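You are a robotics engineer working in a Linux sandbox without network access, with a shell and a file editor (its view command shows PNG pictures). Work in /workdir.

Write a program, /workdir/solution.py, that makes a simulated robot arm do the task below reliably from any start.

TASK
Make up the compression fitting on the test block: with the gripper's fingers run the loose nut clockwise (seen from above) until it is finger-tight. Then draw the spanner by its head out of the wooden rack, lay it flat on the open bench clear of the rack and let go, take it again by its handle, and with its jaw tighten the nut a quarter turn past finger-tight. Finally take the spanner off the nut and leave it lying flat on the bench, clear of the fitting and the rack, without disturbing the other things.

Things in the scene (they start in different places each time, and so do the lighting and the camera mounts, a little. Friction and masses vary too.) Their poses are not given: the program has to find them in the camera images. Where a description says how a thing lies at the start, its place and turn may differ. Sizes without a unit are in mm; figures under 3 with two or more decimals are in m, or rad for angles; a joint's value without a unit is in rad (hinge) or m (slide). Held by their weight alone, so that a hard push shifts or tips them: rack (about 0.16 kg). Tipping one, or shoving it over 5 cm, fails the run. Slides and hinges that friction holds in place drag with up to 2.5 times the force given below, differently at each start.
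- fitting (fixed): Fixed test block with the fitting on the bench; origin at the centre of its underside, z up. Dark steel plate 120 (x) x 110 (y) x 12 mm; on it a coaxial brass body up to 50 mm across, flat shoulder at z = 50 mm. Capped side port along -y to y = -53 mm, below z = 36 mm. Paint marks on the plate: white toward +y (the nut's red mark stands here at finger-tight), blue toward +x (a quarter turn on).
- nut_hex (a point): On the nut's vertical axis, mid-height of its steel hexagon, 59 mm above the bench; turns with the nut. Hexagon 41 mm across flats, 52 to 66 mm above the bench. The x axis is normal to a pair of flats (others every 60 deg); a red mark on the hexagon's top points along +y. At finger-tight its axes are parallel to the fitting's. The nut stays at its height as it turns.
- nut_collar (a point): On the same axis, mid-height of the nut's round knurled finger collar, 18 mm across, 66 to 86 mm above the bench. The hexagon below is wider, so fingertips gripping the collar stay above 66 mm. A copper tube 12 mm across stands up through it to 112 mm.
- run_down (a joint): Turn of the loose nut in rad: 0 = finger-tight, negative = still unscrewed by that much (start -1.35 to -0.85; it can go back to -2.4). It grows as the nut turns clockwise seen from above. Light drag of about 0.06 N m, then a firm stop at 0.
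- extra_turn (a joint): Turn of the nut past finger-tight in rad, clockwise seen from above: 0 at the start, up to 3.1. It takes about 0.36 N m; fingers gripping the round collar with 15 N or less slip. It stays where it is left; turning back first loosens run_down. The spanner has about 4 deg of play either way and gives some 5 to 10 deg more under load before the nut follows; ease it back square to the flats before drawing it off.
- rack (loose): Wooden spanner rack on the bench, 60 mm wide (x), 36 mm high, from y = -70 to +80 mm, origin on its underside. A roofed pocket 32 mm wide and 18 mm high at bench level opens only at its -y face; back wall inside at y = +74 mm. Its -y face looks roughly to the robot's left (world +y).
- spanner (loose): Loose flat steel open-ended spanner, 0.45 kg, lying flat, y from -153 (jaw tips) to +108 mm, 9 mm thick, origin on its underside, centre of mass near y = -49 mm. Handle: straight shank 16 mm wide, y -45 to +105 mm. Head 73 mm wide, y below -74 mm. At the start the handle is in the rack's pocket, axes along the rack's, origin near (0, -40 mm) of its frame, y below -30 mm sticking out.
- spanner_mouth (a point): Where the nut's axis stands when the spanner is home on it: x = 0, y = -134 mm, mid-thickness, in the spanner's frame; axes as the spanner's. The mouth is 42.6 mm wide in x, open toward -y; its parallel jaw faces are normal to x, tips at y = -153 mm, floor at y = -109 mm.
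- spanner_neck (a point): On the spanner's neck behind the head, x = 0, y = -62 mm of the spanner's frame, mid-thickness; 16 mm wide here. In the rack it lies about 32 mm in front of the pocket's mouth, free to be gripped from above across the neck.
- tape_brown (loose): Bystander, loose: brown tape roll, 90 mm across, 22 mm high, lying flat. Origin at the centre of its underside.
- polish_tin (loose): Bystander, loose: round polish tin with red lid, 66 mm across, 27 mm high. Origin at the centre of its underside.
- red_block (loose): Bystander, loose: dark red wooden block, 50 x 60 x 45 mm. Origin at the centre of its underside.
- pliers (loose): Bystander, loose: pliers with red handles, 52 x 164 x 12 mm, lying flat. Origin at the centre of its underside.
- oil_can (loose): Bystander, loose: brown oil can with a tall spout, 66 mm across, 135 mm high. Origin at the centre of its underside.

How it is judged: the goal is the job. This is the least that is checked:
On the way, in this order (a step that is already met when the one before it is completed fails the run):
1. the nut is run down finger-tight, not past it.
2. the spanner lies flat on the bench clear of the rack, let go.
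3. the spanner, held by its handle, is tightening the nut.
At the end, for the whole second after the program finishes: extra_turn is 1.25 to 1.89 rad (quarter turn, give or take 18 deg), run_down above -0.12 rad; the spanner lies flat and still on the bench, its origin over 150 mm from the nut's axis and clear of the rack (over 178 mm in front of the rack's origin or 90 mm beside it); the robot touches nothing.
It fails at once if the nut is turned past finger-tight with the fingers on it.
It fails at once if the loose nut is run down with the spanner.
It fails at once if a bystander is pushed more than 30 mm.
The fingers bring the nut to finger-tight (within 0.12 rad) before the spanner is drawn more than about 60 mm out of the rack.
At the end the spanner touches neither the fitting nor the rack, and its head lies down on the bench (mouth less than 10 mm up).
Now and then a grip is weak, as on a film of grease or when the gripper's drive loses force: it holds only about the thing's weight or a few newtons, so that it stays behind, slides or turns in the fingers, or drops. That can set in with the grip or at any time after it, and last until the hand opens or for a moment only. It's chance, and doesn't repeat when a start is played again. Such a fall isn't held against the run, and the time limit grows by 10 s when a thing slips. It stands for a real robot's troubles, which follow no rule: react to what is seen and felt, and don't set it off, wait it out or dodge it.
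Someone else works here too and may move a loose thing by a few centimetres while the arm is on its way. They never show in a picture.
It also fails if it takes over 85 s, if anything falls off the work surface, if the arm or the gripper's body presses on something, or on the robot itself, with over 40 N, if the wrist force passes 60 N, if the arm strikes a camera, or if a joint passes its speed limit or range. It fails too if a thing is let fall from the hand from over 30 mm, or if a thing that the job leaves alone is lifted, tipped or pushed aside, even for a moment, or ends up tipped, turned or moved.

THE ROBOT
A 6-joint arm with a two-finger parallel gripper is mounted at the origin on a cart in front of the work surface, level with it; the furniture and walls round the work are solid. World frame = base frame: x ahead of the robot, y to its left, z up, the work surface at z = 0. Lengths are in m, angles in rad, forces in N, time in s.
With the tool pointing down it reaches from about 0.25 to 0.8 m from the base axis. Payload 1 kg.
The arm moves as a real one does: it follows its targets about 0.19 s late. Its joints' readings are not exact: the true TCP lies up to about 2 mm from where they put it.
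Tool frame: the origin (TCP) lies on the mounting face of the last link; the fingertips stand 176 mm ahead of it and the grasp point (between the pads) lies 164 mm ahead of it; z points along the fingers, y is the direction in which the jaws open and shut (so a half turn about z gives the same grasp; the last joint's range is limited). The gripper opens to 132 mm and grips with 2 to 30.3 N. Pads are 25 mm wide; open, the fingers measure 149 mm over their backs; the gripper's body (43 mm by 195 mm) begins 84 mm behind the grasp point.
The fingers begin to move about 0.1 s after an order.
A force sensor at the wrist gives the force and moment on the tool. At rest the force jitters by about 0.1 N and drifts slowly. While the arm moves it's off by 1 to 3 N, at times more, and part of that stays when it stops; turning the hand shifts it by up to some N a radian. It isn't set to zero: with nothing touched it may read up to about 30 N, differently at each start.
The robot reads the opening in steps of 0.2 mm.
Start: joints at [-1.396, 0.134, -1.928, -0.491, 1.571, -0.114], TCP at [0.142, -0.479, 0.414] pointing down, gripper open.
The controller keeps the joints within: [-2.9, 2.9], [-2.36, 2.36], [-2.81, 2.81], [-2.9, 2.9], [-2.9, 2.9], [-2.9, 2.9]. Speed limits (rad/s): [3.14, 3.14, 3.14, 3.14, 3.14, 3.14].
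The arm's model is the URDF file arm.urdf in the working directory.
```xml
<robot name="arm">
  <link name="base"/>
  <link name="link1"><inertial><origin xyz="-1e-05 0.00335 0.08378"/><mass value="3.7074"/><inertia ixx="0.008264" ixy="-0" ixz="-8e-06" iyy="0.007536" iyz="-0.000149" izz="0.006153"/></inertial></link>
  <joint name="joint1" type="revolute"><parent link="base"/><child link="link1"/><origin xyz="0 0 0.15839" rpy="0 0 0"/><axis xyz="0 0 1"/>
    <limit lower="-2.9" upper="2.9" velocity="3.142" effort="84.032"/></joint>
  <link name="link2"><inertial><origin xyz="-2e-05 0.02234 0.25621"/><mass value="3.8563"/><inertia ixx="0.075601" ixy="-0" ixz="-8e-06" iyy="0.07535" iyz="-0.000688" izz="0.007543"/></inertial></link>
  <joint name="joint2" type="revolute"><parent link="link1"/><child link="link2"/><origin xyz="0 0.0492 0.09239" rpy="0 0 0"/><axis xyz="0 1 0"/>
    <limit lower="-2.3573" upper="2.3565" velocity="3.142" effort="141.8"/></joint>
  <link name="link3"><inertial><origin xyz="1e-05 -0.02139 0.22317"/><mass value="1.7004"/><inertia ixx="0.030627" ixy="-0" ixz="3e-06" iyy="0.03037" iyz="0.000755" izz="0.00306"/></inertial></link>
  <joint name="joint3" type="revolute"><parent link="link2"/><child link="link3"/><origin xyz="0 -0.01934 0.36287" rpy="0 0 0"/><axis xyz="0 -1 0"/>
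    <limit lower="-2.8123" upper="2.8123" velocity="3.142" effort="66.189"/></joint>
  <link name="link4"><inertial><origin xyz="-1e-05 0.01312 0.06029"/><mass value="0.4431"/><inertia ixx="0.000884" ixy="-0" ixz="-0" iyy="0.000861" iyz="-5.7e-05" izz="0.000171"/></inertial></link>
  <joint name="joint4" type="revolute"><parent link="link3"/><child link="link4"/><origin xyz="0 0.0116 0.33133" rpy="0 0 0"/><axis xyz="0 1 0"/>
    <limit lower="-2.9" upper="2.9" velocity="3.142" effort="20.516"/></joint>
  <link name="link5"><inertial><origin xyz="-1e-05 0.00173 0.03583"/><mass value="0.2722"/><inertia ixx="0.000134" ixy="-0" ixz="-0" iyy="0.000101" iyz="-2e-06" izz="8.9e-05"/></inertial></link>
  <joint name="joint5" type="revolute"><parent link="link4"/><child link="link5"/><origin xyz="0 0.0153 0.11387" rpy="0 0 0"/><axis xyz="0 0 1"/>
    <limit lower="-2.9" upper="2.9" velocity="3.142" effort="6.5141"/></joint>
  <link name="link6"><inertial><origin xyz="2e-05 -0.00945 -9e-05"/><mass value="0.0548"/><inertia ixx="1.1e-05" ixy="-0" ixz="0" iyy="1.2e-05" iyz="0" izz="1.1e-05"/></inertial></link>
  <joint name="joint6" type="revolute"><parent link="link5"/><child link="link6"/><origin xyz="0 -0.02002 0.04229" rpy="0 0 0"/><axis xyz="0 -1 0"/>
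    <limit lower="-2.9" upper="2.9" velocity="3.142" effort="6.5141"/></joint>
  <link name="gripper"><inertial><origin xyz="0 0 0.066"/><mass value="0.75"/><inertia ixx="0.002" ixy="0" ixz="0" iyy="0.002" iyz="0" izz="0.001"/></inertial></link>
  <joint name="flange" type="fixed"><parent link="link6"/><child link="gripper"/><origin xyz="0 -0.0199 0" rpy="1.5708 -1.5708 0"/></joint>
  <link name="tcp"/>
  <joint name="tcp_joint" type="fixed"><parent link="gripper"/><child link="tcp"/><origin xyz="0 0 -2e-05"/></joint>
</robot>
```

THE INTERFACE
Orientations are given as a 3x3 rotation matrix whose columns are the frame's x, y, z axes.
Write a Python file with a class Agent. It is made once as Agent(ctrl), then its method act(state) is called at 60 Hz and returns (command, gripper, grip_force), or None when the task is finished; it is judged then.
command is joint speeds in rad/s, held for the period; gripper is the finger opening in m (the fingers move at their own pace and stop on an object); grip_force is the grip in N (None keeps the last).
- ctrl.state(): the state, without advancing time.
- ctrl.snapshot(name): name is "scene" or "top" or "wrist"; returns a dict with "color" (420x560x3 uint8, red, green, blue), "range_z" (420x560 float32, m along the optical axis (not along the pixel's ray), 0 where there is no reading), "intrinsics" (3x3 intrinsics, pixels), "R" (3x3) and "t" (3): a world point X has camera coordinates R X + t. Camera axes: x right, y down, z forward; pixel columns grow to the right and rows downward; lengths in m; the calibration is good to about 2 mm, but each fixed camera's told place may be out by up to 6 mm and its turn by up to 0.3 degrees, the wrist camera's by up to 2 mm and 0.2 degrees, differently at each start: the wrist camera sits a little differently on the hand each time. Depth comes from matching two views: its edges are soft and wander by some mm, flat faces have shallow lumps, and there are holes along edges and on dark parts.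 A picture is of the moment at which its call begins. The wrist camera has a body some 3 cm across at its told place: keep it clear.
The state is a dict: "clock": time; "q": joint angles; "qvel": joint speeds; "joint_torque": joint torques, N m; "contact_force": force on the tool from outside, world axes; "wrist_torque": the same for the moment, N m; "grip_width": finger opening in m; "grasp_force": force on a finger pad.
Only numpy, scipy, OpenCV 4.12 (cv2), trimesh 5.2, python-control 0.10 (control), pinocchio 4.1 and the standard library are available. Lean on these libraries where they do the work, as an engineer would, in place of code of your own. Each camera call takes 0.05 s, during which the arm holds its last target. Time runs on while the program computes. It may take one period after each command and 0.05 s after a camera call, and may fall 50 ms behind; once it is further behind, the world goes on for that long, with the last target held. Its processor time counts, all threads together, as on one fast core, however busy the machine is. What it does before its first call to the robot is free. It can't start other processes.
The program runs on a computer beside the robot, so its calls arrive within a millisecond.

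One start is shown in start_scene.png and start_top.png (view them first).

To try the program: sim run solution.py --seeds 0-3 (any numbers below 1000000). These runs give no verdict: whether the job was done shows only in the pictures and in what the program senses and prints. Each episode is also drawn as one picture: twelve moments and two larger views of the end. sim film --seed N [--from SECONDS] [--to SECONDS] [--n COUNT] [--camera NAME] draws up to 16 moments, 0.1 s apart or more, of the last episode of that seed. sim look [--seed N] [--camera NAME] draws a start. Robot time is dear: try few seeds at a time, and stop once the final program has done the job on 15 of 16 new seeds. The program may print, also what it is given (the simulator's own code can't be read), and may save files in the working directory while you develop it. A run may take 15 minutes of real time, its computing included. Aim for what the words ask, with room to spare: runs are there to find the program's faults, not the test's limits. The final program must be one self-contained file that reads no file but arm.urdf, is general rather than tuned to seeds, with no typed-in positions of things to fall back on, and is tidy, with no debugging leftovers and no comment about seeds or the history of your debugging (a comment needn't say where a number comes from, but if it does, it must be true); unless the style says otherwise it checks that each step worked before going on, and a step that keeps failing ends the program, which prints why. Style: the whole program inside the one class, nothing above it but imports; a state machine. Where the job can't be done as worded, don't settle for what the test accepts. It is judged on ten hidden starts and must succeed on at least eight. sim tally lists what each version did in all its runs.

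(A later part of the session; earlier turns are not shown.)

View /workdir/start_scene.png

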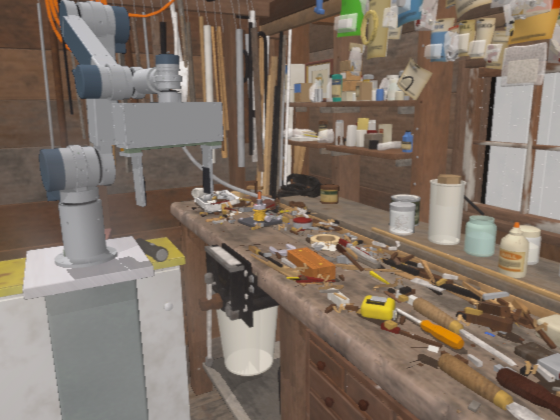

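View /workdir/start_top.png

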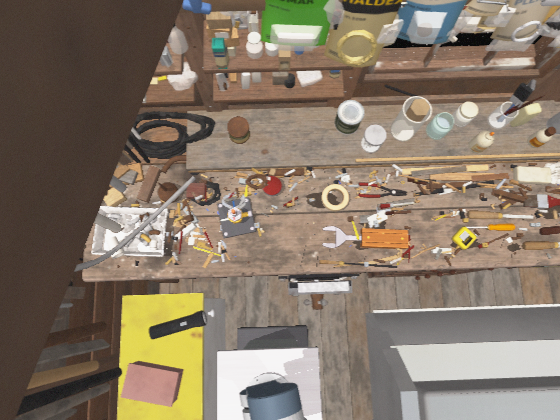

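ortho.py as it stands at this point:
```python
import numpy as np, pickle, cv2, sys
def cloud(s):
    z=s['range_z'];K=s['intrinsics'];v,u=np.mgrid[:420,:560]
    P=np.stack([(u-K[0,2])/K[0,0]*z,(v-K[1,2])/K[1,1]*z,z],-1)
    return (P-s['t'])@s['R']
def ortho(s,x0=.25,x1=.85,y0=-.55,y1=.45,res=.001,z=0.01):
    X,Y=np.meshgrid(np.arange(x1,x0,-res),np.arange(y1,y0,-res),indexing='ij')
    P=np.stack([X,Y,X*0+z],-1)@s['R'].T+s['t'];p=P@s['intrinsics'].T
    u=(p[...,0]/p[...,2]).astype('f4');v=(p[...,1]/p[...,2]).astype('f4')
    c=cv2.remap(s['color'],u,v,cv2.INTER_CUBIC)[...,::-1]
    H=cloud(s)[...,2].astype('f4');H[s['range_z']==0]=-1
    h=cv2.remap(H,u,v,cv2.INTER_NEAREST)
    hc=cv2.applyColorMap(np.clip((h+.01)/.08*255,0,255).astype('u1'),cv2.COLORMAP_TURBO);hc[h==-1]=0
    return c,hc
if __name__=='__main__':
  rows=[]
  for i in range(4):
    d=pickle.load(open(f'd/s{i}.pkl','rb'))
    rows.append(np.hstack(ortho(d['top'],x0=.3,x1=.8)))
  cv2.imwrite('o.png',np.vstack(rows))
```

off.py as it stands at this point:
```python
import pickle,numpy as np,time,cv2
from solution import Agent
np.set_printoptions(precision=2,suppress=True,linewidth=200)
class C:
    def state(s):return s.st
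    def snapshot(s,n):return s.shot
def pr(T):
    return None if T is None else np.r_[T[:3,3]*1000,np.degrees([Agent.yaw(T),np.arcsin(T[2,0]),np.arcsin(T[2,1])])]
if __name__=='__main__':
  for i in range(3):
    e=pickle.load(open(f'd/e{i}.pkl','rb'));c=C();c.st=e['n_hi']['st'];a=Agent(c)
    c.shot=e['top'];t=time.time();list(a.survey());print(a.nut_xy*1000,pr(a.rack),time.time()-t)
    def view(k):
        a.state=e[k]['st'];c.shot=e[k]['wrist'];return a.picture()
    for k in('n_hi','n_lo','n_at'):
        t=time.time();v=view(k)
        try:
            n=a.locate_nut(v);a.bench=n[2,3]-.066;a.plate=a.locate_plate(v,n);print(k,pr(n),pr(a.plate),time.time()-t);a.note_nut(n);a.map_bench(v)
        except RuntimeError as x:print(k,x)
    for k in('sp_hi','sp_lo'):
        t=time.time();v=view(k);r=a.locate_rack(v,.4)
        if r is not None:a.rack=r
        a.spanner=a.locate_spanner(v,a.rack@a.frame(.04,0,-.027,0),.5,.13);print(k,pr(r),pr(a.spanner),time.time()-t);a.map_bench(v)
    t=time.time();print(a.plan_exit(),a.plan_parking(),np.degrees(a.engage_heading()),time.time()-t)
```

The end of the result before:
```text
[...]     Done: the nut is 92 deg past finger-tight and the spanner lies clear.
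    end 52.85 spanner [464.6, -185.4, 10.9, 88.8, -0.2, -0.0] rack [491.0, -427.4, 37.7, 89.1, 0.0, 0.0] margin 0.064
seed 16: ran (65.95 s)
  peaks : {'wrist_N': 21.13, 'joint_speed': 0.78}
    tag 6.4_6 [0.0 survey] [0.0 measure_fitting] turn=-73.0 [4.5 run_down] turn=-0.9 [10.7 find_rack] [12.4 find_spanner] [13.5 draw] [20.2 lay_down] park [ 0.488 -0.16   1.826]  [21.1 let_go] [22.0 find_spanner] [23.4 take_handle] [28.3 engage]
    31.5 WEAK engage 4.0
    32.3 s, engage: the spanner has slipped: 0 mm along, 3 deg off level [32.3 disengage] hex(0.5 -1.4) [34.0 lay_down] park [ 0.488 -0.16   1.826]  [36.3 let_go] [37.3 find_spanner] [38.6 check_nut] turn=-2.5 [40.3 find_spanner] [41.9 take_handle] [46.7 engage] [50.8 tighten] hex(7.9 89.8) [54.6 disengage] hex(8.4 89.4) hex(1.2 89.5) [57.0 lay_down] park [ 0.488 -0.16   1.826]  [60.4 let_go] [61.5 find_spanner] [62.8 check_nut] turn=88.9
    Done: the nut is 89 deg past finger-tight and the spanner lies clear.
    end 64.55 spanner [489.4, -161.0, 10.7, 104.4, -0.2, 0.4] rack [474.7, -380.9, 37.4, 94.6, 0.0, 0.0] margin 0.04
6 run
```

```bash
cd /workdir; ls -la L; cat > cmp.py <<'E'
import pickle,glob,sys,numpy as np,cv2
from ortho import ortho
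from off import *
ims=[]
for f in sorted(glob.glob('L/*.pkl')):
    try:d=pickle.load(open(f,'rb'))
    except Exception as e:print(f,'bad');continue
    P=d['pics'];r0=P[1]['mem']['rack'][:2,3];R=[p['mem']['rack'][:2,3] for p in P if p['name'] not in('survey','measure_fitting','run_down','find_rack','check_nut')]
    print(f,'rack top->wrist',(R[0]-r0)*1000,'first->last',(R[-1]-R[0])*1000)
    if P[-1]['shot']['intrinsics'][0,0]<420:
        ims.append(np.hstack([ortho(p['shot'],.36,.76,-.62,.38,.0012)[0] for p in(P[0],P[-1])]))
cv2.imwrite('o3.png',np.vstack(ims[:6]))
E
python3 cmp.py; python3 pl.py 2.9_7 38 55
```

View /workdir/o3.png

View /workdir/o2.png

```bash
cd /workdir; cat solution.py
```

```text
total 772272
drwxr-xr-x 2 agent agent     4096 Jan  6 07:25 .
drwxr-xr-x 6 agent agent     4096 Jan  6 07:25 ..
-rw-r--r-- 1 agent agent 41921200 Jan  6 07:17 0.4_5.pkl
-rw-r--r-- 1 agent agent 63533326 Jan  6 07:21 1.1_3.pkl
-rw-r--r-- 1 agent agent 43596490 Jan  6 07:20 1.5_5.pkl
-rw-r--r-- 1 agent agent 50235555 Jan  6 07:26 10.4_3.pkl
-rw-r--r-- 1 agent agent 41918241 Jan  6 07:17 14.8_0.pkl
-rw-r--r-- 1 agent agent 41933318 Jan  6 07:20 2.4_2.pkl
-rw-r--r-- 1 agent agent 51906530 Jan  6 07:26 2.9_7.pkl
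-rw-r--r-- 1 agent agent 55209422 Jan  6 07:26 3.4_4.pkl
-rw-r--r-- 1 agent agent 43583694 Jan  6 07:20 3.7_12.pkl
-rw-r--r-- 1 agent agent 41937613 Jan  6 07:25 4.5_13.pkl
-rw-r--r-- 1 agent agent 46945320 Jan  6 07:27 4.8_2.pkl
-rw-r--r-- 1 agent agent 50229373 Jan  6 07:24 6.1_8.pkl
-rw-r--r-- 1 agent agent 65184918 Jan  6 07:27 6.4_6.pkl
-rw-r--r-- 1 agent agent 67108864 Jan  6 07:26 6.7_3.pkl
-rw-r--r-- 1 agent agent 43585448 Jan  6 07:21 7.7_5.pkl
-rw-r--r-- 1 agent agent 41935197 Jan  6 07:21 8.7_0.pkl
L/0.4_5.pkl rack top->wrist [3.54 7.17] first->last [ 0.1  -0.57]
L/1.1_3.pkl rack top->wrist [-1.76  1.87] first->last [ 0.12 -0.11]
L/1.5_5.pkl rack top->wrist [3.55 7.97] first->last [ 0.74 -0.54]
L/10.4_3.pkl rack top->wrist [ 5.12 -1.97] first->last [-0.15 -0.5 ]
L/14.8_0.pkl rack top->wrist [0.84 1.84] first->last [ 0.24 -1.15]
L/2.4_2.pkl rack top->wrist [3.57 1.1 ] first->last [ 0.75 -0.51]
L/2.9_7.pkl rack top->wrist [ 3.32 -4.25] first->last [ 0.25 -0.45]
L/3.4_4.pkl rack top->wrist [ 5.56 -1.27] first->last [ 0.11 -0.28]
L/3.7_12.pkl rack top->wrist [ 9.75 -3.58] first->last [ 0.07 -0.65]
L/4.5_13.pkl rack top->wrist [9.91 1.62] first->last [ 0.03 -0.59]
L/4.8_2.pkl rack top->wrist [6.29 0.72] first->last [ 0.67 -0.08]
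L/6.1_8.pkl rack top->wrist [13.45  3.33] first->last [-0.06 -0.6 ]
L/6.4_6.pkl rack top->wrist [6.15 7.38] first->last [ 0.51 -0.24]
L/6.7_3.pkl bad
L/7.7_5.pkl rack top->wrist [-4.83  1.7 ] first->last [ 0.78 -0.61]
L/8.7_0.pkl rack top->wrist [7.02 4.07] first->last [ 0.06 -0.37]
```

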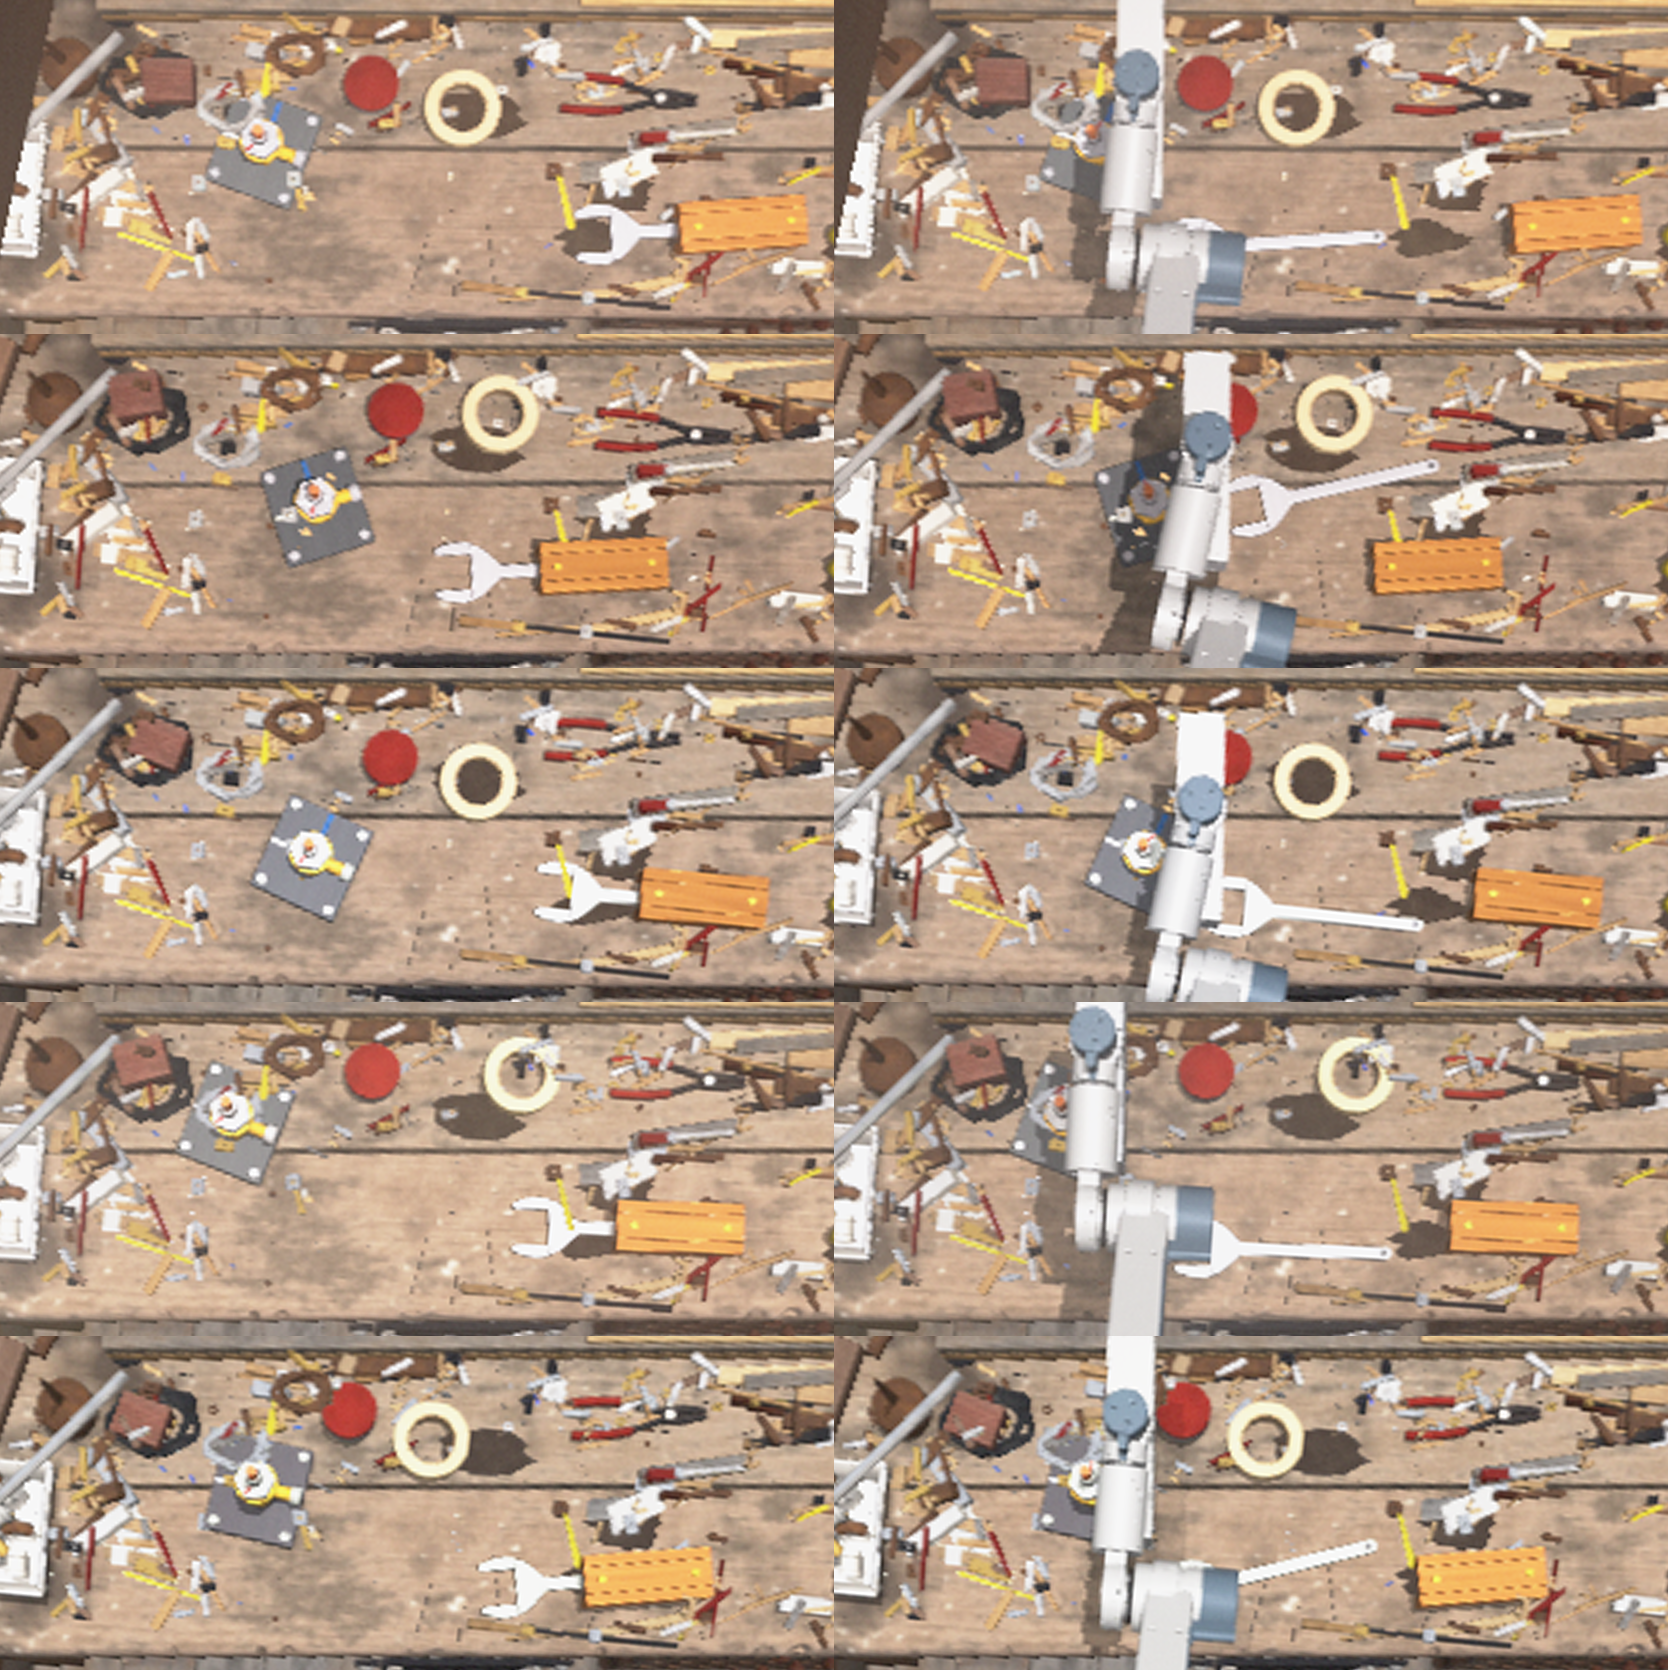

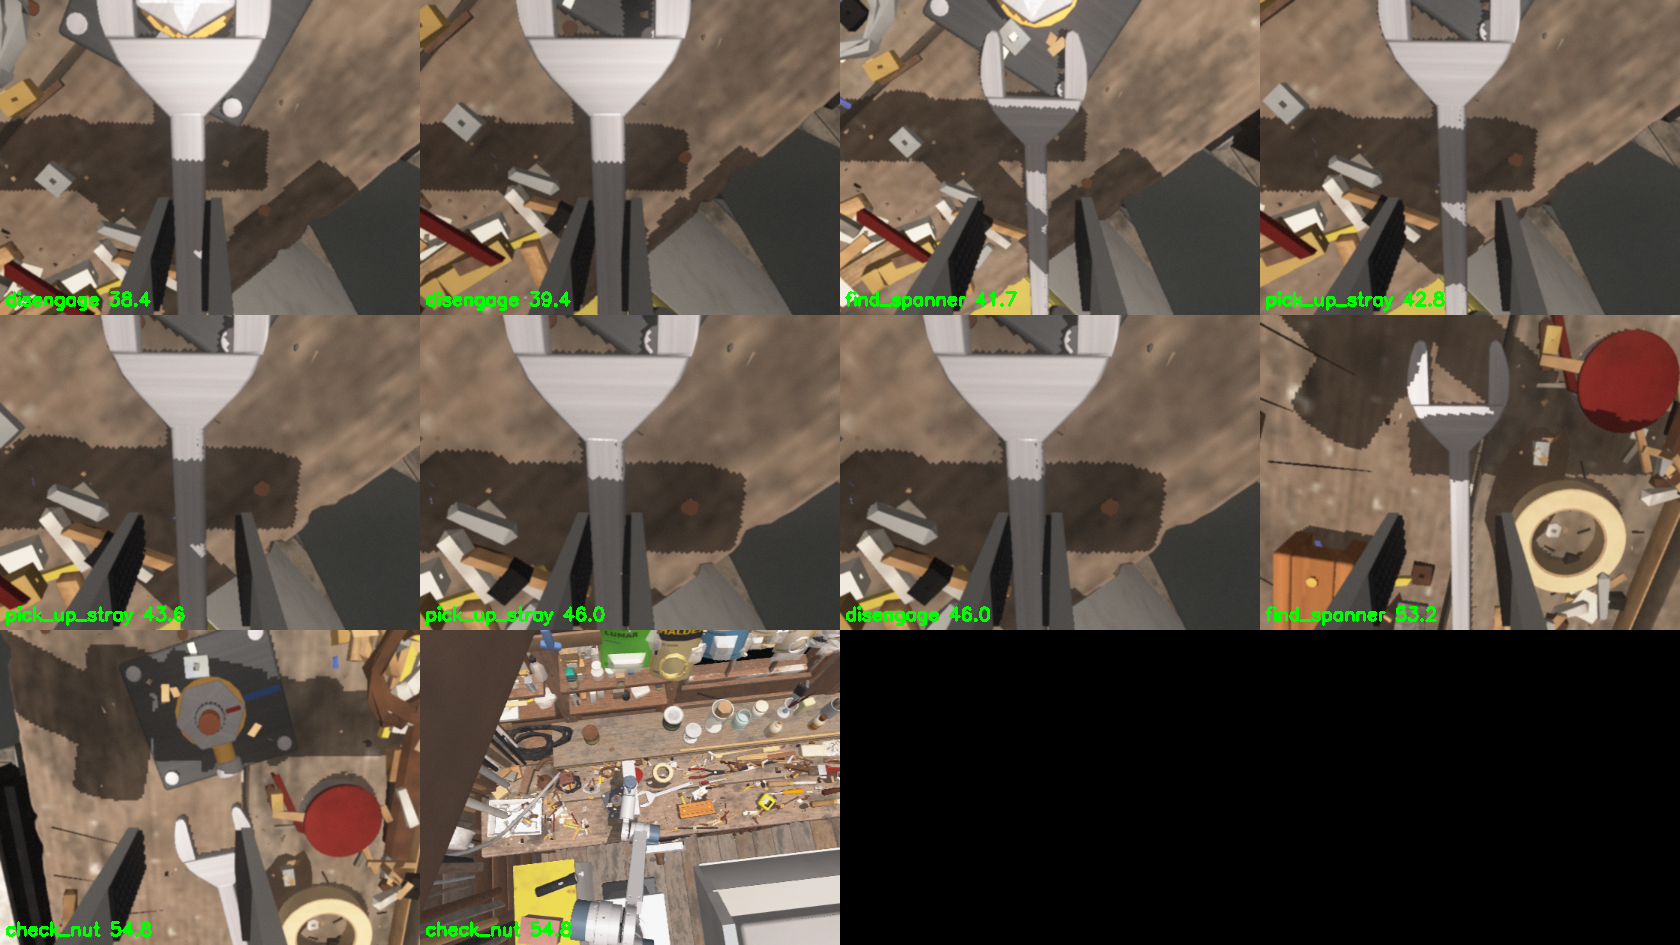

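```text
from collections import Counter, deque
from types import SimpleNamespace

import cv2
import numpy as np
import pinocchio as pin
from scipy import ndimage


class Agent:
    """Makes up a compression fitting: finger-tight by hand, then a quarter turn by spanner.

    A state machine. Each state is a generator that yields once per control period and
    returns the name of the next state. A state whose check fails raises RuntimeError; the
    machine then goes to that state's recovery, and stops when it has failed too often.

    The hand always points down; its pose is (x, y, z of the fingertips, heading of the side
    that carries the camera). Things have 4x4 frames on their top faces, with x toward the
    spanner's jaw, the rack's mouth, the plate's white mark and the nut's red mark.
    """

    # Robot
    RATE = 60
    FINGER_LENGTH = 0.176
    WRIST_RANGE = 2.8
    LAG_PERIODS, LAG_GAIN = 7, 0.155
    FINGER_FORCE, SPANNER_FORCE = 14.0, 30.0
    OPENING = 0.046
    CARRY_HEIGHT = 0.058
    MAX_FAILURES, MAX_VISITS = 4, 12

    # Fitting
    PLATE = np.array([[55, 60], [-55, 60], [-55, -60], [55, -60]]) / 1000
    HEXAGON = 0.041 / np.sqrt(3) * np.array(
        [[np.cos(a), np.sin(a)] for a in np.arange(6) * np.pi / 3])
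    PLATE_TOP, HEX_TOP, COLLAR_GRIP, ABOVE_TUBE = 0.012, 0.066, 0.071, 0.135
    QUARTER_TURN = np.pi / 2

    # Rack and spanner
    RACK = np.array([[70, 30], [-80, 30], [-80, -30], [70, -30]]) / 1000
    RACK_TOP, RACK_MOUTH = 0.036, 0.070
    SPANNER_SIDE = np.array([[109, 21.3], [147, 21.3], [152, 23.5], [153, 25.5], [150, 29],
                             [140, 33.5], [128, 36.2], [118, 36], [109, 33.6], [100, 28.8],
                             [88, 19.3], [75, 8], [-108, 8]]) / 1000
    SPANNER = np.vstack([SPANNER_SIDE, SPANNER_SIDE[::-1] * [1, -1]])
    THICKNESS, MOUTH, NECK, BALANCE, HANDLE, BUTT = 0.009, 0.134, 0.060, 0.049, 0.022, -0.108
    STAND_OFF = 0.040     # drawn back this far, the jaws pass outside the hexagon's corners
    SAFE_RADIUS = 0.180   # with the handle's grip this far from the nut, no heading hits it

    # Map of the space within the arm's reach
    CELL = 0.004
    MAP_ORIGIN = np.array([0.2, -0.8])
    MAP_SHAPE = (175, 400)

    RECOVERY = {"survey": "survey", "measure_fitting": "measure_fitting",
                "run_down": "check_nut", "check_nut": "check_nut", "find_rack": "find_rack",
                "find_spanner": "find_spanner", "draw": "let_go", "lay_down": "let_go",
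                "take_handle": "let_go", "pick_up_stray": "let_go", "engage": "disengage",
                "tighten": "disengage", "disengage": "let_go", "let_go": "let_go"}

    def __init__(self, ctrl):
        self.model = pin.buildModelFromUrdf("arm.urdf")
        self.data = self.model.createData()
        self.tcp = self.model.getFrameId("tcp")
        self.spanner_edge = self.edge_points(self.SPANNER, 0.002)
        self.hexagon_edge = self.edge_points(self.HEXAGON, 0.001)
        self.plate_edge = self.edge_points(self.PLATE, 0.004)
        self.rack_edge = self.edge_points(self.RACK, 0.004)

        self.ctrl = ctrl
        self.state = ctrl.state()
        self.q_wanted = self.state["q"].copy()
        self.q_sent = self.q_wanted.copy()
        self.q_expected = self.q_wanted.copy()
        self.q_history = deque([self.q_wanted] * self.LAG_PERIODS, self.LAG_PERIODS)
        self.q_trim = np.zeros(6)
        self.trimming = True
        self.forces = deque([self.state["contact_force"]], 3)
        self.calm_force = 0.0
        self.target = self.hand()
        self.opening, self.grip_force = 0.132, self.FINGER_FORCE

        self.camera_error = np.zeros(2)   # told minus true place, in the hand's frame
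        self.bench = 0.0                  # the bench's height as the wrist camera has it
        self.touch_offset = 0.0           # fingertip height on a surface, less its seen height
        self.relief = np.zeros(self.MAP_SHAPE, np.float32)
        self.nut_xy = self.nut = self.plate = self.rack = self.spanner = None
        self.in_hand = None               # the held spanner's frame in the hand's frame
        self.turn = None                  # the nut's clockwise turn from finger-tight
        self.turn_at_zero = None          # the turn at which the flats in use have heading 0
        self.nut_checked = False
        self.laid_down = False
        self.machine = self.run()

    def act(self, state):
        self.state = state
        self.forces.append(state["contact_force"])
        try:
            next(self.machine)
        except StopIteration:
            return None
        return self.joint_speeds(), self.opening, self.grip_force

    # ------------------------------------------------------------------ state machine

    def run(self):
        name, failures, visits = "survey", Counter(), Counter()
        while name != "done":
            visits[name] += 1
            if visits[name] > self.MAX_VISITS:
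                print(f"Stopping: the job keeps coming back to {name}.")
                return
            try:
                name = yield from getattr(self, name)()
            except RuntimeError as fault:
                failures[name] += 1
                print(f"{self.state['clock']:.1f} s, {name}: {fault}")
                if failures[name] >= self.MAX_FAILURES:
                    print(f"Stopping: {name} keeps failing.")
                    return
                name = self.RECOVERY[name]
        print(f"Done: the nut is {np.degrees(self.turn):.0f} deg past finger-tight "
              "and the spanner lies clear.")

    def survey(self):
        """Find the fitting and the rack roughly, from the overhead camera."""
        yield
        view = self.picture("top")
        cells = self.cell_centres()

        def layer(image, height):
            return self.sample(view, image, np.dstack([cells, np.full(self.MAP_SHAPE, height)]))

        heights = np.clip(view.xyz[..., 2], -0.05, 0.2)
        hsv = cv2.cvtColor(view.color, cv2.COLOR_RGB2HSV)
        radius = np.hypot(*np.mgrid[-14:15, -14:15]) * self.CELL

        def share(mask, kernel):
            return cv2.filter2D(np.float32(mask), -1, np.float32(kernel / kernel.sum()))

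        level = layer(heights, self.PLATE_TOP)
        post = np.abs(layer(heights, self.HEX_TOP) - 0.085) < 0.04
        steel = (layer(hsv, self.PLATE_TOP)[..., 1] < 60) & (np.abs(level - 0.013) < 0.017)
        fitting = share(post, radius < 0.018) * share(steel, np.abs(radius - 0.044) < 0.01)
        wood = self.is_orange(layer(hsv, self.RACK_TOP))
        wood &= np.abs(layer(heights, self.RACK_TOP) - self.RACK_TOP) < 0.016
        rack = share(wood, np.ones((15, 37)))
        if fitting.max() < 0.25 or rack.max() < 0.4:
            raise RuntimeError("the overhead camera does not show the fitting and the rack")
        self.nut_xy = cells.reshape(-1, 2)[fitting.argmax()]
        self.rack = self.frame(*cells.reshape(-1, 2)[rack.argmax()], self.RACK_TOP, np.pi / 2)
        relief = np.nan_to_num(layer(heights, 0.02), nan=-0.05)
        relief -= np.median(relief[np.abs(relief) < 0.012])
        self.relief = cv2.medianBlur(np.float32(relief), 3)
        return "measure_fitting"

    def measure_fitting(self):
        """See the nut from two headings: that fixes its axis and the camera's place."""
        self.opening = self.OPENING
        rows, seen = [], []
        for heading in (0.0, np.pi / 2):
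            view = yield from self.view_nut(heading)
            nut = self.locate_nut(view)
            self.nut_xy = nut[:2, 3]
            rows.append(np.hstack([np.eye(2), view.hand[:2, :2]]))
            seen.append(nut[:2, 3])
        solution = np.linalg.solve(np.vstack(rows), np.hstack(seen))
        if np.linalg.norm(solution[2:]) > 0.006:
            raise RuntimeError("the two views of the nut disagree")
        self.bench = nut[2, 3] - self.HEX_TOP
        self.plate = self.locate_plate(view, nut)
        self.map_bench(view)
        self.camera_error += solution[2:]
        nut[:2, 3] = self.plate[:2, 3] = solution[:2]
        self.note_nut(nut)
        self.nut_checked = True
        return "run_down"

    def run_down(self):
        """Turn the collar to the stop, with a grip light enough to slip there."""
        heading = np.pi / 2
        yield from self.travel([*self.nut_xy, self.ABOVE_TUBE, heading], settle=False)
        yield from self.move([*self.nut_xy, self.COLLAR_GRIP, heading], speed=0.12)
        self.trimming = False
        yield from self.close(self.FINGER_FORCE, 0.018)
        yield from self.move([*self.nut_xy, self.COLLAR_GRIP, heading + self.turn - 0.15],
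                             turn_speed=0.9, limit=30)
        yield from self.read_nut()
        if self.is_loose():
            raise RuntimeError(f"the nut is still {-self.turn:.2f} rad short of finger-tight")
        return "find_rack" if self.spanner is None else "find_spanner"

    def check_nut(self):
        """Look at the nut and decide what is left to do."""
        yield from self.read_nut()
        if self.is_loose():
            return "run_down"
        if self.spanner is None:
            return "find_rack"
        return "done" if self.is_tight() and self.is_parked() else "find_spanner"

    def find_rack(self):
        """Measure the rack from close by; the spanner should stick out of its mouth."""
        yield from self.travel(self.pose_over(self.rack, 0.085, 0.17))
        view = self.picture()
        rack = self.locate_rack(view, 0.5)
        if rack is None:
            raise RuntimeError("the rack is not where the overhead camera saw it")
        self.rack = rack
        self.spanner = rack @ self.frame(0.040, 0, self.THICKNESS - self.RACK_TOP, 0)
        self.map_bench(view)
        return "find_spanner"

    def find_spanner(self):
        """Look at how the spanner lies and choose what to do with it."""
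        for height, spread in ((0.10, 0.6), (0.24, np.pi)):
            yield from self.travel(self.pose_over(self.spanner, 0.055, height))
            view = self.picture()
            found = self.locate_spanner(view, self.spanner, spread, height)
            if found is not None:
                break
        else:
            raise RuntimeError("the spanner is not in sight")
        self.spanner = found
        self.map_bench(view)
        rack = self.locate_rack(view, 0.3)
        if rack is not None:
            self.rack = rack
        if self.depth_in_rack(found) > -0.004:
            return "draw"
        self.laid_down |= self.is_parked()
        if not (self.is_parked() or self.laid_down and self.is_flat() and not self.is_tight()):
            return "pick_up_stray"
        if not self.nut_checked:
            return "check_nut"
        return "done" if self.is_tight() else "take_handle"

    def draw(self):
        """Grip behind the head and slide the handle out, steering round the fitting."""
        yield from self.grasp(self.NECK)
        way = self.plan_exit()
        height = self.spanner[2, 3] + 0.003
        yield from self.move(self.target + [0, 0, 0.003, 0], settle=False)
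        for pose in way:
            yield from self.move(self.hand_for(self.frame(*pose[:2], height, pose[2])),
                                 speed=0.09, turn_speed=0.4, limit=9)
            self.check_hold()
        return "lay_down"

    def lay_down(self):
        """Carry the spanner to a free place and lower it nearly to the bench."""
        goal = self.plan_parking()
        held = self.hand_frame() @ self.in_hand
        start = np.r_[held[:2, 3], self.yaw(held)]
        way = start + np.linspace(0, 1, 12)[:, None] * self.wrap(goal - start)
        room = self.room_for(self.clearance_map(self.obstacles()), way)
        pose = self.hand_for(self.frame(*goal[:2], held[2, 3], goal[2]))
        if self.target[2] < 0.012 and room.min() > np.clip(room[0] - 0.003, 0.002, 0.008):
            yield from self.move(pose, speed=0.1, turn_speed=0.5, limit=9)
        else:
            yield from self.orbit([*pose[:2], self.CARRY_HEIGHT, pose[3]])
            yield from self.move([*pose[:2], self.touch_offset + self.bench + 0.010, pose[3]],
                                 speed=0.08, limit=10, settle=False)
        return "let_go"

    def take_handle(self):
        """Grip the handle and see that the spanner comes up level."""
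        yield from self.grasp(self.HANDLE)
        yield from self.move(self.target + [0, 0, 0.012, 0], limit=20)
        self.check_hold()
        return "engage"

    def pick_up_stray(self):
        """Fetch the spanner from wherever it has fallen or been pushed."""
        yield from self.grasp(self.HANDLE)
        return "disengage"

    def engage(self):
        """Slide the jaw on to a pair of flats, measuring the hold again at each stop."""
        heading = self.engage_heading()
        self.turn_at_zero = heading + self.turn
        yield from self.orbit(self.hand_at_nut(heading, self.SAFE_RADIUS + self.HANDLE - self.MOUTH))
        self.check_hold()
        yield from self.move(self.hand_at_nut(heading, self.STAND_OFF - 0.004))
        self.check_hold()
        self.nut_checked = False
        yield from self.move(self.hand_at_nut(heading, 0.0), speed=0.025, limit=8)
        self.check_hold()
        if self.gap_to_home() > 0.004:
            raise RuntimeError("the jaw is not home on the nut")
        return "tighten"

    def tighten(self):
        """Swing the handle round the nut until the hexagon is seen to be a quarter turn on."""
        self.trimming = False
        for lost_motion in (0.16, 0.02, 0.02):
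            yield from self.swing(self.turn - self.QUARTER_TURN - lost_motion, 0.55)
            view = self.measure_hold()
            if self.gap_to_home() > 0.007:
                raise RuntimeError("the jaw is working off the nut")
            self.read_hexagon(view, 0.1)
            if self.turn > self.QUARTER_TURN - 0.08:
                return "disengage"
            if abs(self.yaw(self.in_hand)) > 0.15:
                raise RuntimeError("the spanner has turned in the fingers")
        raise RuntimeError("the nut does not follow the spanner")

    def disengage(self):
        """If the jaw is on the nut, ease it square to the flats and draw it off."""
        view = self.measure_hold()
        for lag in (0.1, 0.0, 0.0):
            if self.gap_to_home() > 0.007:
                break
            skew = self.read_hexagon(view, lag)
            if abs(skew) < 0.03:
                break
            yield from self.swing(skew, 0.25)
            view = self.measure_hold()
        self.trimming = True
        for _ in range(3):
            gap = self.gap_to_home()
            if gap > self.STAND_OFF - 0.006:
                return "lay_down"
            step = self.spanner[:2, 0] * (gap - self.STAND_OFF)
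            yield from self.move(self.target + [*step, 0, 0], speed=0.05, limit=14)
            self.measure_hold()
        raise RuntimeError("the jaw stays on the nut")

    def let_go(self):
< truncated lines 330-686 >
...eat(-step * wall_seen[:, None], len(offsets), 1)
            probes = np.dstack([across, level]) @ frame[:3, :3].T + frame[:3, 3]
            height = (self.sample(view, view.xyz, probes) - frame[:3, 3]) @ frame[:3, 2]
            below = ~(height > -step)
            first = below.argmax(1)
            usable = ((first > 0) & (np.abs(height[:, 0]) < 0.0025) & (height[:, -1] < -step))
            if usable.sum() < 8:
                return frame, 0.0
            error = offsets[first[usable]] - (offsets[1] - offsets[0]) / 2
            weight = 1 / np.sqrt(1 + (error / scale) ** 2)
            dx, dy, turn = np.linalg.lstsq(jacobian[usable] * weight[:, None], error * weight,
                                           rcond=1e-4)[0]
            frame = frame @ self.frame(dx, dy, 0, turn)
        return frame, np.sum(np.abs(error) < 0.0012) / len(points)

    def match_shape(self, xy, hit, outline, centre, radius, headings):
        """Best planar pose of an outline over points that are (hit) or are not the thing.

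        Returns x, y, heading and a score that is 1 for a perfect match in full view.
        """
        cell = 0.002
        middle = (outline.min(0) + outline.max(0)) / 2
        half = int((np.linalg.norm(outline - middle, axis=1).max() + 0.008) / cell)
        size = 2 * (int(radius / cell) + half) + 1
        corner = centre - cell * (size // 2)
        cells = np.round((xy - corner) / cell).astype(int)
        inside = ((cells >= 0) & (cells < size)).all(1)
        evidence = np.zeros((size, size), np.float32)
        evidence[cells[inside, 1], cells[inside, 0]] = np.where(hit[inside], 1, -1)
        best = (-np.inf,)
        for heading in headings:
            corners = self.place(0, 0, heading, outline - middle) / cell + half
            shape = np.zeros((2 * half + 1,) * 2, np.uint8)
            cv2.fillPoly(shape, [np.int32(corners * 16)], 1, shift=4)
            border = cv2.dilate(shape, np.ones((7, 7), np.uint8)) - shape
            template = np.float32(0.5 * shape / shape.sum() - 0.5 * border / border.sum())
            _, score, _, at = cv2.minMaxLoc(cv2.matchTemplate(evidence, template, cv2.TM_CCORR))
            if score > best[0]:
                origin = self.place(*(corner + cell * (np.array(at) + half)), heading, -middle)
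                best = (score, *origin, heading)
        return (*best[1:], best[0])

    def locate_nut(self, view):
        """The hexagon's frame: axis from the tube, turn from the red mark, then its edges."""
        xyz = view.xyz.reshape(-1, 3)
        xyz = xyz[np.linalg.norm(xyz[:, :2] - self.nut_xy, axis=1) < 0.035]
        tube = xyz[np.abs(xyz[:, 2] - 0.110) < 0.008]
        if len(tube) < 100:
            raise RuntimeError("the fitting's tube is not in sight")
        axis = np.median(tube[:, :2], 0)
        ring = np.abs(np.linalg.norm(xyz[:, :2] - axis, axis=1) - 0.015) < 0.003
        top = np.median(xyz[ring, 2])
        angles = np.radians(np.arange(360))
        spoke = np.outer(np.linspace(0.012, 0.020, 12), [1, 0])
        probes = np.dstack([self.place(*axis, angles[:, None], spoke), np.full((360, 12), top)])
        red, green, _ = np.moveaxis(np.float32(self.sample(view, view.color, probes)), -1, 0)
        on_face = np.abs(self.sample(view, view.xyz, probes)[..., 2] - top) < 0.002
        redness = np.mean(on_face * np.clip((red - green) / (red + 10) - 0.15, 0, 1), 1)
        redness = ndimage.gaussian_filter1d(redness, 4, mode="wrap")
        if redness.max() < 0.06:
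            raise RuntimeError("the nut's red mark is not in sight")
        guess = self.frame(*axis, top, angles[redness.argmax()])
        nut, support = self.fit_outline(view, guess, self.hexagon_edge, 0.005, 0.003)
        if support < 0.5:
            raise RuntimeError("the hexagon's outline does not fit the picture")
        return nut

    def locate_plate(self, view, nut):
        """The plate's frame, from its paint marks, side port and outline."""
        angles = np.radians(np.arange(360))[:, None]

        def around(image, points, height):
            xy = self.place(*nut[:2, 3], angles, points)
            probes = np.dstack([xy, np.full(xy.shape[:2], self.bench + height)])
            return np.float32(self.sample(view, image, probes))

        def rise(points, height):
            return around(view.xyz, points, height)[..., 2] - self.bench

        spoke = np.outer(np.linspace(0.034, 0.050, 10), [1, 0])
        points, normals = self.plate_edge
        paint = around(view.color, spoke[:, ::-1] * -1, self.PLATE_TOP)
        white, left, right = (around(view.color, spoke + [0, side], self.PLATE_TOP).min(2)
                              for side in (0, 0.006, -0.006))
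        score = (np.mean(paint[..., 2] > 1.5 * paint[..., 0] + 5, 1)
                 + np.mean(white > 1.4 * np.maximum(left, right) + 5, 1)
                 + np.mean(np.abs(rise(-spoke, 0.032) - 0.032) < 0.008, 1)
                 + 2 * np.mean((rise(points - 0.003 * normals, self.PLATE_TOP) > 0.008)
                               & (rise(points + 0.003 * normals, self.PLATE_TOP) < 0.008), 1))
        score = ndimage.gaussian_filter1d(score, 1.5, mode="wrap")
        guess = self.frame(*nut[:2, 3], self.bench + self.PLATE_TOP, angles[score.argmax(), 0])
        plate, support = self.fit_outline(view, guess, self.plate_edge, 0.006, 0.005)
        if score.max() < 1.5 or support < 0.2:
            raise RuntimeError("the plate's marks and outline are not clear")
        return plate

    def locate_rack(self, view, spread):
        """The rack's frame, or None if too little of it is in the picture."""
        xyz = view.xyz[::2, ::2].reshape(-1, 3)
        hsv = cv2.cvtColor(view.color, cv2.COLOR_RGB2HSV)[::2, ::2].reshape(-1, 3)
        top = self.bench + self.RACK_TOP
        seen = xyz[:, 2] < top + 0.004
        hit = self.is_orange(hsv) & (xyz[:, 2] > top - 0.004)
        headings = self.yaw(self.rack) + np.arange(-spread, spread, 0.06)
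        x, y, heading, score = self.match_shape(xyz[seen, :2], hit[seen], self.RACK,
                                                self.rack[:2, 3], 0.06, headings)
        if score < 0.25:
            return None
        rack, support = self.fit_outline(view, self.frame(x, y, top, heading), self.rack_edge,
                                         0.006, 0.006)
        return rack if support > 0.2 else None

    def locate_spanner(self, view, guess, spread, radius):
        """The spanner's frame, lying or held, level or not; None if it is not seen."""
        xyz = view.xyz[::2, ::2].reshape(-1, 3)
        saturation = cv2.cvtColor(view.color, cv2.COLOR_RGB2HSV)[::2, ::2, 1].ravel()
        height = xyz[:, 2] - self.bench
        local = (xyz - view.hand[:3, 3]) @ view.hand[:3, :3]
        fingers = ((np.abs(local[:, 0]) < 0.022) & (local[:, 2] > -0.003)
                   & (np.abs(local[:, 1]) > self.state["grip_width"] / 2 - 0.002))
        seen = ((height > -0.02) & (height < 0.085) & ~fingers
                & (np.linalg.norm(xyz[:, :2] - self.nut_xy, axis=1) > 0.022))
        floor = np.where(self.covers(self.plate, self.PLATE, xyz[:, :2], 0.002), 0.017, 0.005)
        hit = (saturation < 60) & (height > floor)
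        xyz, hit = xyz[seen], hit[seen]
        head = np.c_[np.maximum(self.SPANNER[:, 0], 0.035), self.SPANNER[:, 1]]
        headings = self.yaw(guess) + np.arange(-spread, spread, 0.07)
        x, y, heading, score = self.match_shape(xyz[:, :2], hit, head,
                                                (guess @ [0.094, 0, 0, 1])[:2], radius, headings)
        if score < 0.3:
            return None

        flat = self.frame(x, y, 0, heading)
        local = (xyz[hit] - flat[:3, 3]) @ flat[:3, :3]
        half_width = np.interp(local[:, 0], [-0.1, 0.078, 0.109], [0.005, 0.005, 0.030], 0, 0)
        local = local[np.abs(local[:, 1]) < half_width]
        if len(local) < 100:
            return None
        design = np.c_[local[:, :2], np.ones(len(local))]
        weight = np.ones(len(local))
        for scale in (0.004, 0.002, 0.001, 0.0006, 0.0006):
            plane = np.linalg.lstsq(design * weight[:, None], local[:, 2] * weight, rcond=None)[0]
            weight = 1 / (1 + ((design @ plane - local[:, 2]) / scale) ** 2)
        frame = flat @ self.frame(0, 0, plane[2], 0)
        frame[:3, :3] = frame[:3, :3] @ pin.rpy.rpyToMatrix(np.arctan(plane[1]),
                                                           -np.arctan(plane[0]), 0)
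        frame = frame @ self.frame(0.094 * (np.hypot(1, plane[0]) - 1), 0, 0, 0)
        frame, support = self.fit_outline(view, frame, self.spanner_edge, 0.0045, 0.004)
        return frame if support > 0.15 else None

    # ------------------------------------------------------------------ motion

    def hand(self):
        """The hand's measured pose."""
        pin.framesForwardKinematics(self.model, self.data, self.state["q"])
        tcp = self.data.oMf[self.tcp]
        tips = tcp.translation + self.FINGER_LENGTH * tcp.rotation[:, 2]
        return np.r_[tips, self.reachable(self.yaw(tcp.rotation), tips[:2])]

    def hand_frame(self):
        return self.frame(*self.hand())

    def reachable(self, heading, xy):
        """The same heading, counted from the middle of the last joint's range."""
        bearing = np.arctan2(xy[1], xy[0])
        return bearing + self.wrap(heading - bearing)

    def joint_speeds(self):
        """Inverse kinematics of the target, plus a slow trim for the joints' sag and drag."""
        rotation = pin.rpy.rpyToMatrix(np.pi, 0, self.target[3])
        position = self.target[:3] + [0, 0, self.FINGER_LENGTH]
        q = self.q_wanted
        for _ in range(2):
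            jacobian = pin.computeFrameJacobian(self.model, self.data, q, self.tcp,
                                                pin.LOCAL_WORLD_ALIGNED)
            tcp = pin.updateFramePlacement(self.model, self.data, self.tcp)
            error = np.r_[position - tcp.translation, pin.log3(rotation @ tcp.rotation.T)]
            q = q + np.linalg.solve(jacobian, error)
        self.q_wanted = np.clip(q, self.model.lowerPositionLimit + 0.03,
                                self.model.upperPositionLimit - 0.03)
        self.q_expected += self.LAG_GAIN * (self.q_history[0] - self.q_expected)
        self.q_history.append(self.q_wanted)
        if self.trimming and np.abs(self.q_wanted - self.q_expected).max() < 0.04:
            error = np.clip(self.q_expected - self.state["q"], -0.003, 0.003)
            self.q_trim = np.clip(self.q_trim + 0.04 * error, -0.008, 0.008)
        speeds = np.clip((self.q_wanted + self.q_trim - self.q_sent) * self.RATE, -2.7, 2.7)
        self.q_sent = self.q_sent + speeds / self.RATE
        return speeds

    def force(self):
        return np.mean(self.forces, 0)

    @staticmethod
    def duration(length, angle, speed, turn_speed):
        return max(length / speed, angle / turn_speed, np.sqrt(3.5 * length),
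                   np.sqrt(0.7 * angle), 0.2)

    def follow(self, path, duration, limit, settle=True):
        """Run along path(0..1) with minimum jerk, stopping at a knock or a dropped spanner."""
        calm = self.force()
        periods = int(duration * self.RATE)
        for period in range(1, periods + 1 + (45 if settle else 0)):
            u = min(period / periods, 1.0)
            self.target = path(u ** 3 * (10 - 15 * u + 6 * u * u))
            yield
            push = np.linalg.norm(self.force() - calm)
            dropped = self.in_hand is not None and not self.is_holding()
            if push > limit or dropped:
                if dropped:
                    self.spanner, self.in_hand = self.hand_frame() @ self.in_hand, None
                yield from self.halt()
                raise RuntimeError("the spanner has dropped" if dropped
                                   else f"the hand met {push:.0f} N")
            if period > periods + 12 and np.abs(self.state["qvel"]).max() < 0.012:
                return

    def halt(self):
        """Come back to where the hand is now and rest there."""
        self.target = self.hand()
        for _ in range(24):
            yield

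    def move(self, goal, speed=0.3, turn_speed=1.3, limit=15, settle=True):
        start, step = self.target.copy(), np.asarray(goal) - self.target
        duration = self.duration(np.linalg.norm(step[:3]), abs(step[3]), speed, turn_speed)
        yield from self.follow(lambda u: start + u * step, duration, limit, settle)

    def travel(self, goal, settle=True):
        """Move the empty hand, high enough for what lies on the way."""
        way = np.linspace(self.target[:2], goal[:2], 30)
        past_nut = np.linalg.norm(way - self.nut_xy, axis=1).min() < 0.065
        cruise = self.ABOVE_TUBE if past_nut else 0.05
        if self.target[2] < cruise - 0.001:
            yield from self.move([*self.target[:2], cruise, self.target[3]], limit=40, settle=False)
        if goal[2] < cruise:
            yield from self.move([*goal[:2], cruise, goal[3]], settle=False)
        yield from self.move(goal, settle=settle)

    def feel_down(self, floor, threshold, speed):
        """Creep down until the hand is pushed back; False if it reaches the floor freely."""
        for _ in range(10):
            yield
        self.calm_force = self.force()[2]
        self.trimming = False
        for _ in range(int((self.target[2] - floor) / speed * self.RATE) + 15):
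            self.target[2] = max(floor, self.target[2] - speed / self.RATE)
            yield
            if self.force()[2] - self.calm_force > threshold:
                self.target[2] = self.hand()[2]
                return True
        return False

    def lift_off(self):
        """After feeling down, creep up until the fingertips are just free again."""
        self.target[2] += 0.001
        for period in range(self.RATE):
            yield
            if period > 12:
                if self.force()[2] - self.calm_force < 1.5:
                    return
                self.target[2] += 0.005 / self.RATE
        raise RuntimeError("the fingertips do not come free of the bench")

    # ------------------------------------------------------------------ geometry

    @staticmethod
    def frame(x, y, z, heading):
        c, s = np.cos(heading), np.sin(heading)
        return np.array([[c, -s, 0, x], [s, c, 0, y], [0, 0, 1, z], [0, 0, 0, 1]])

    @staticmethod
    def place(x, y, heading, points):
        """Planar points of a thing at (x, y, heading), in the world; the arguments broadcast."""
        c, s = np.cos(heading), np.sin(heading)
        u, v = points[..., 0], points[..., 1]
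        return np.stack([x + c * u - s * v, y + s * u + c * v], -1)

    @staticmethod
    def yaw(frame):
        return np.arctan2(frame[1, 0], frame[0, 0])

    @staticmethod
    def tilt(frame):
        return np.arccos(min(frame[2, 2], 1.0))

    @staticmethod
    def wrap(angle):
        return (angle + np.pi) % (2 * np.pi) - np.pi
```

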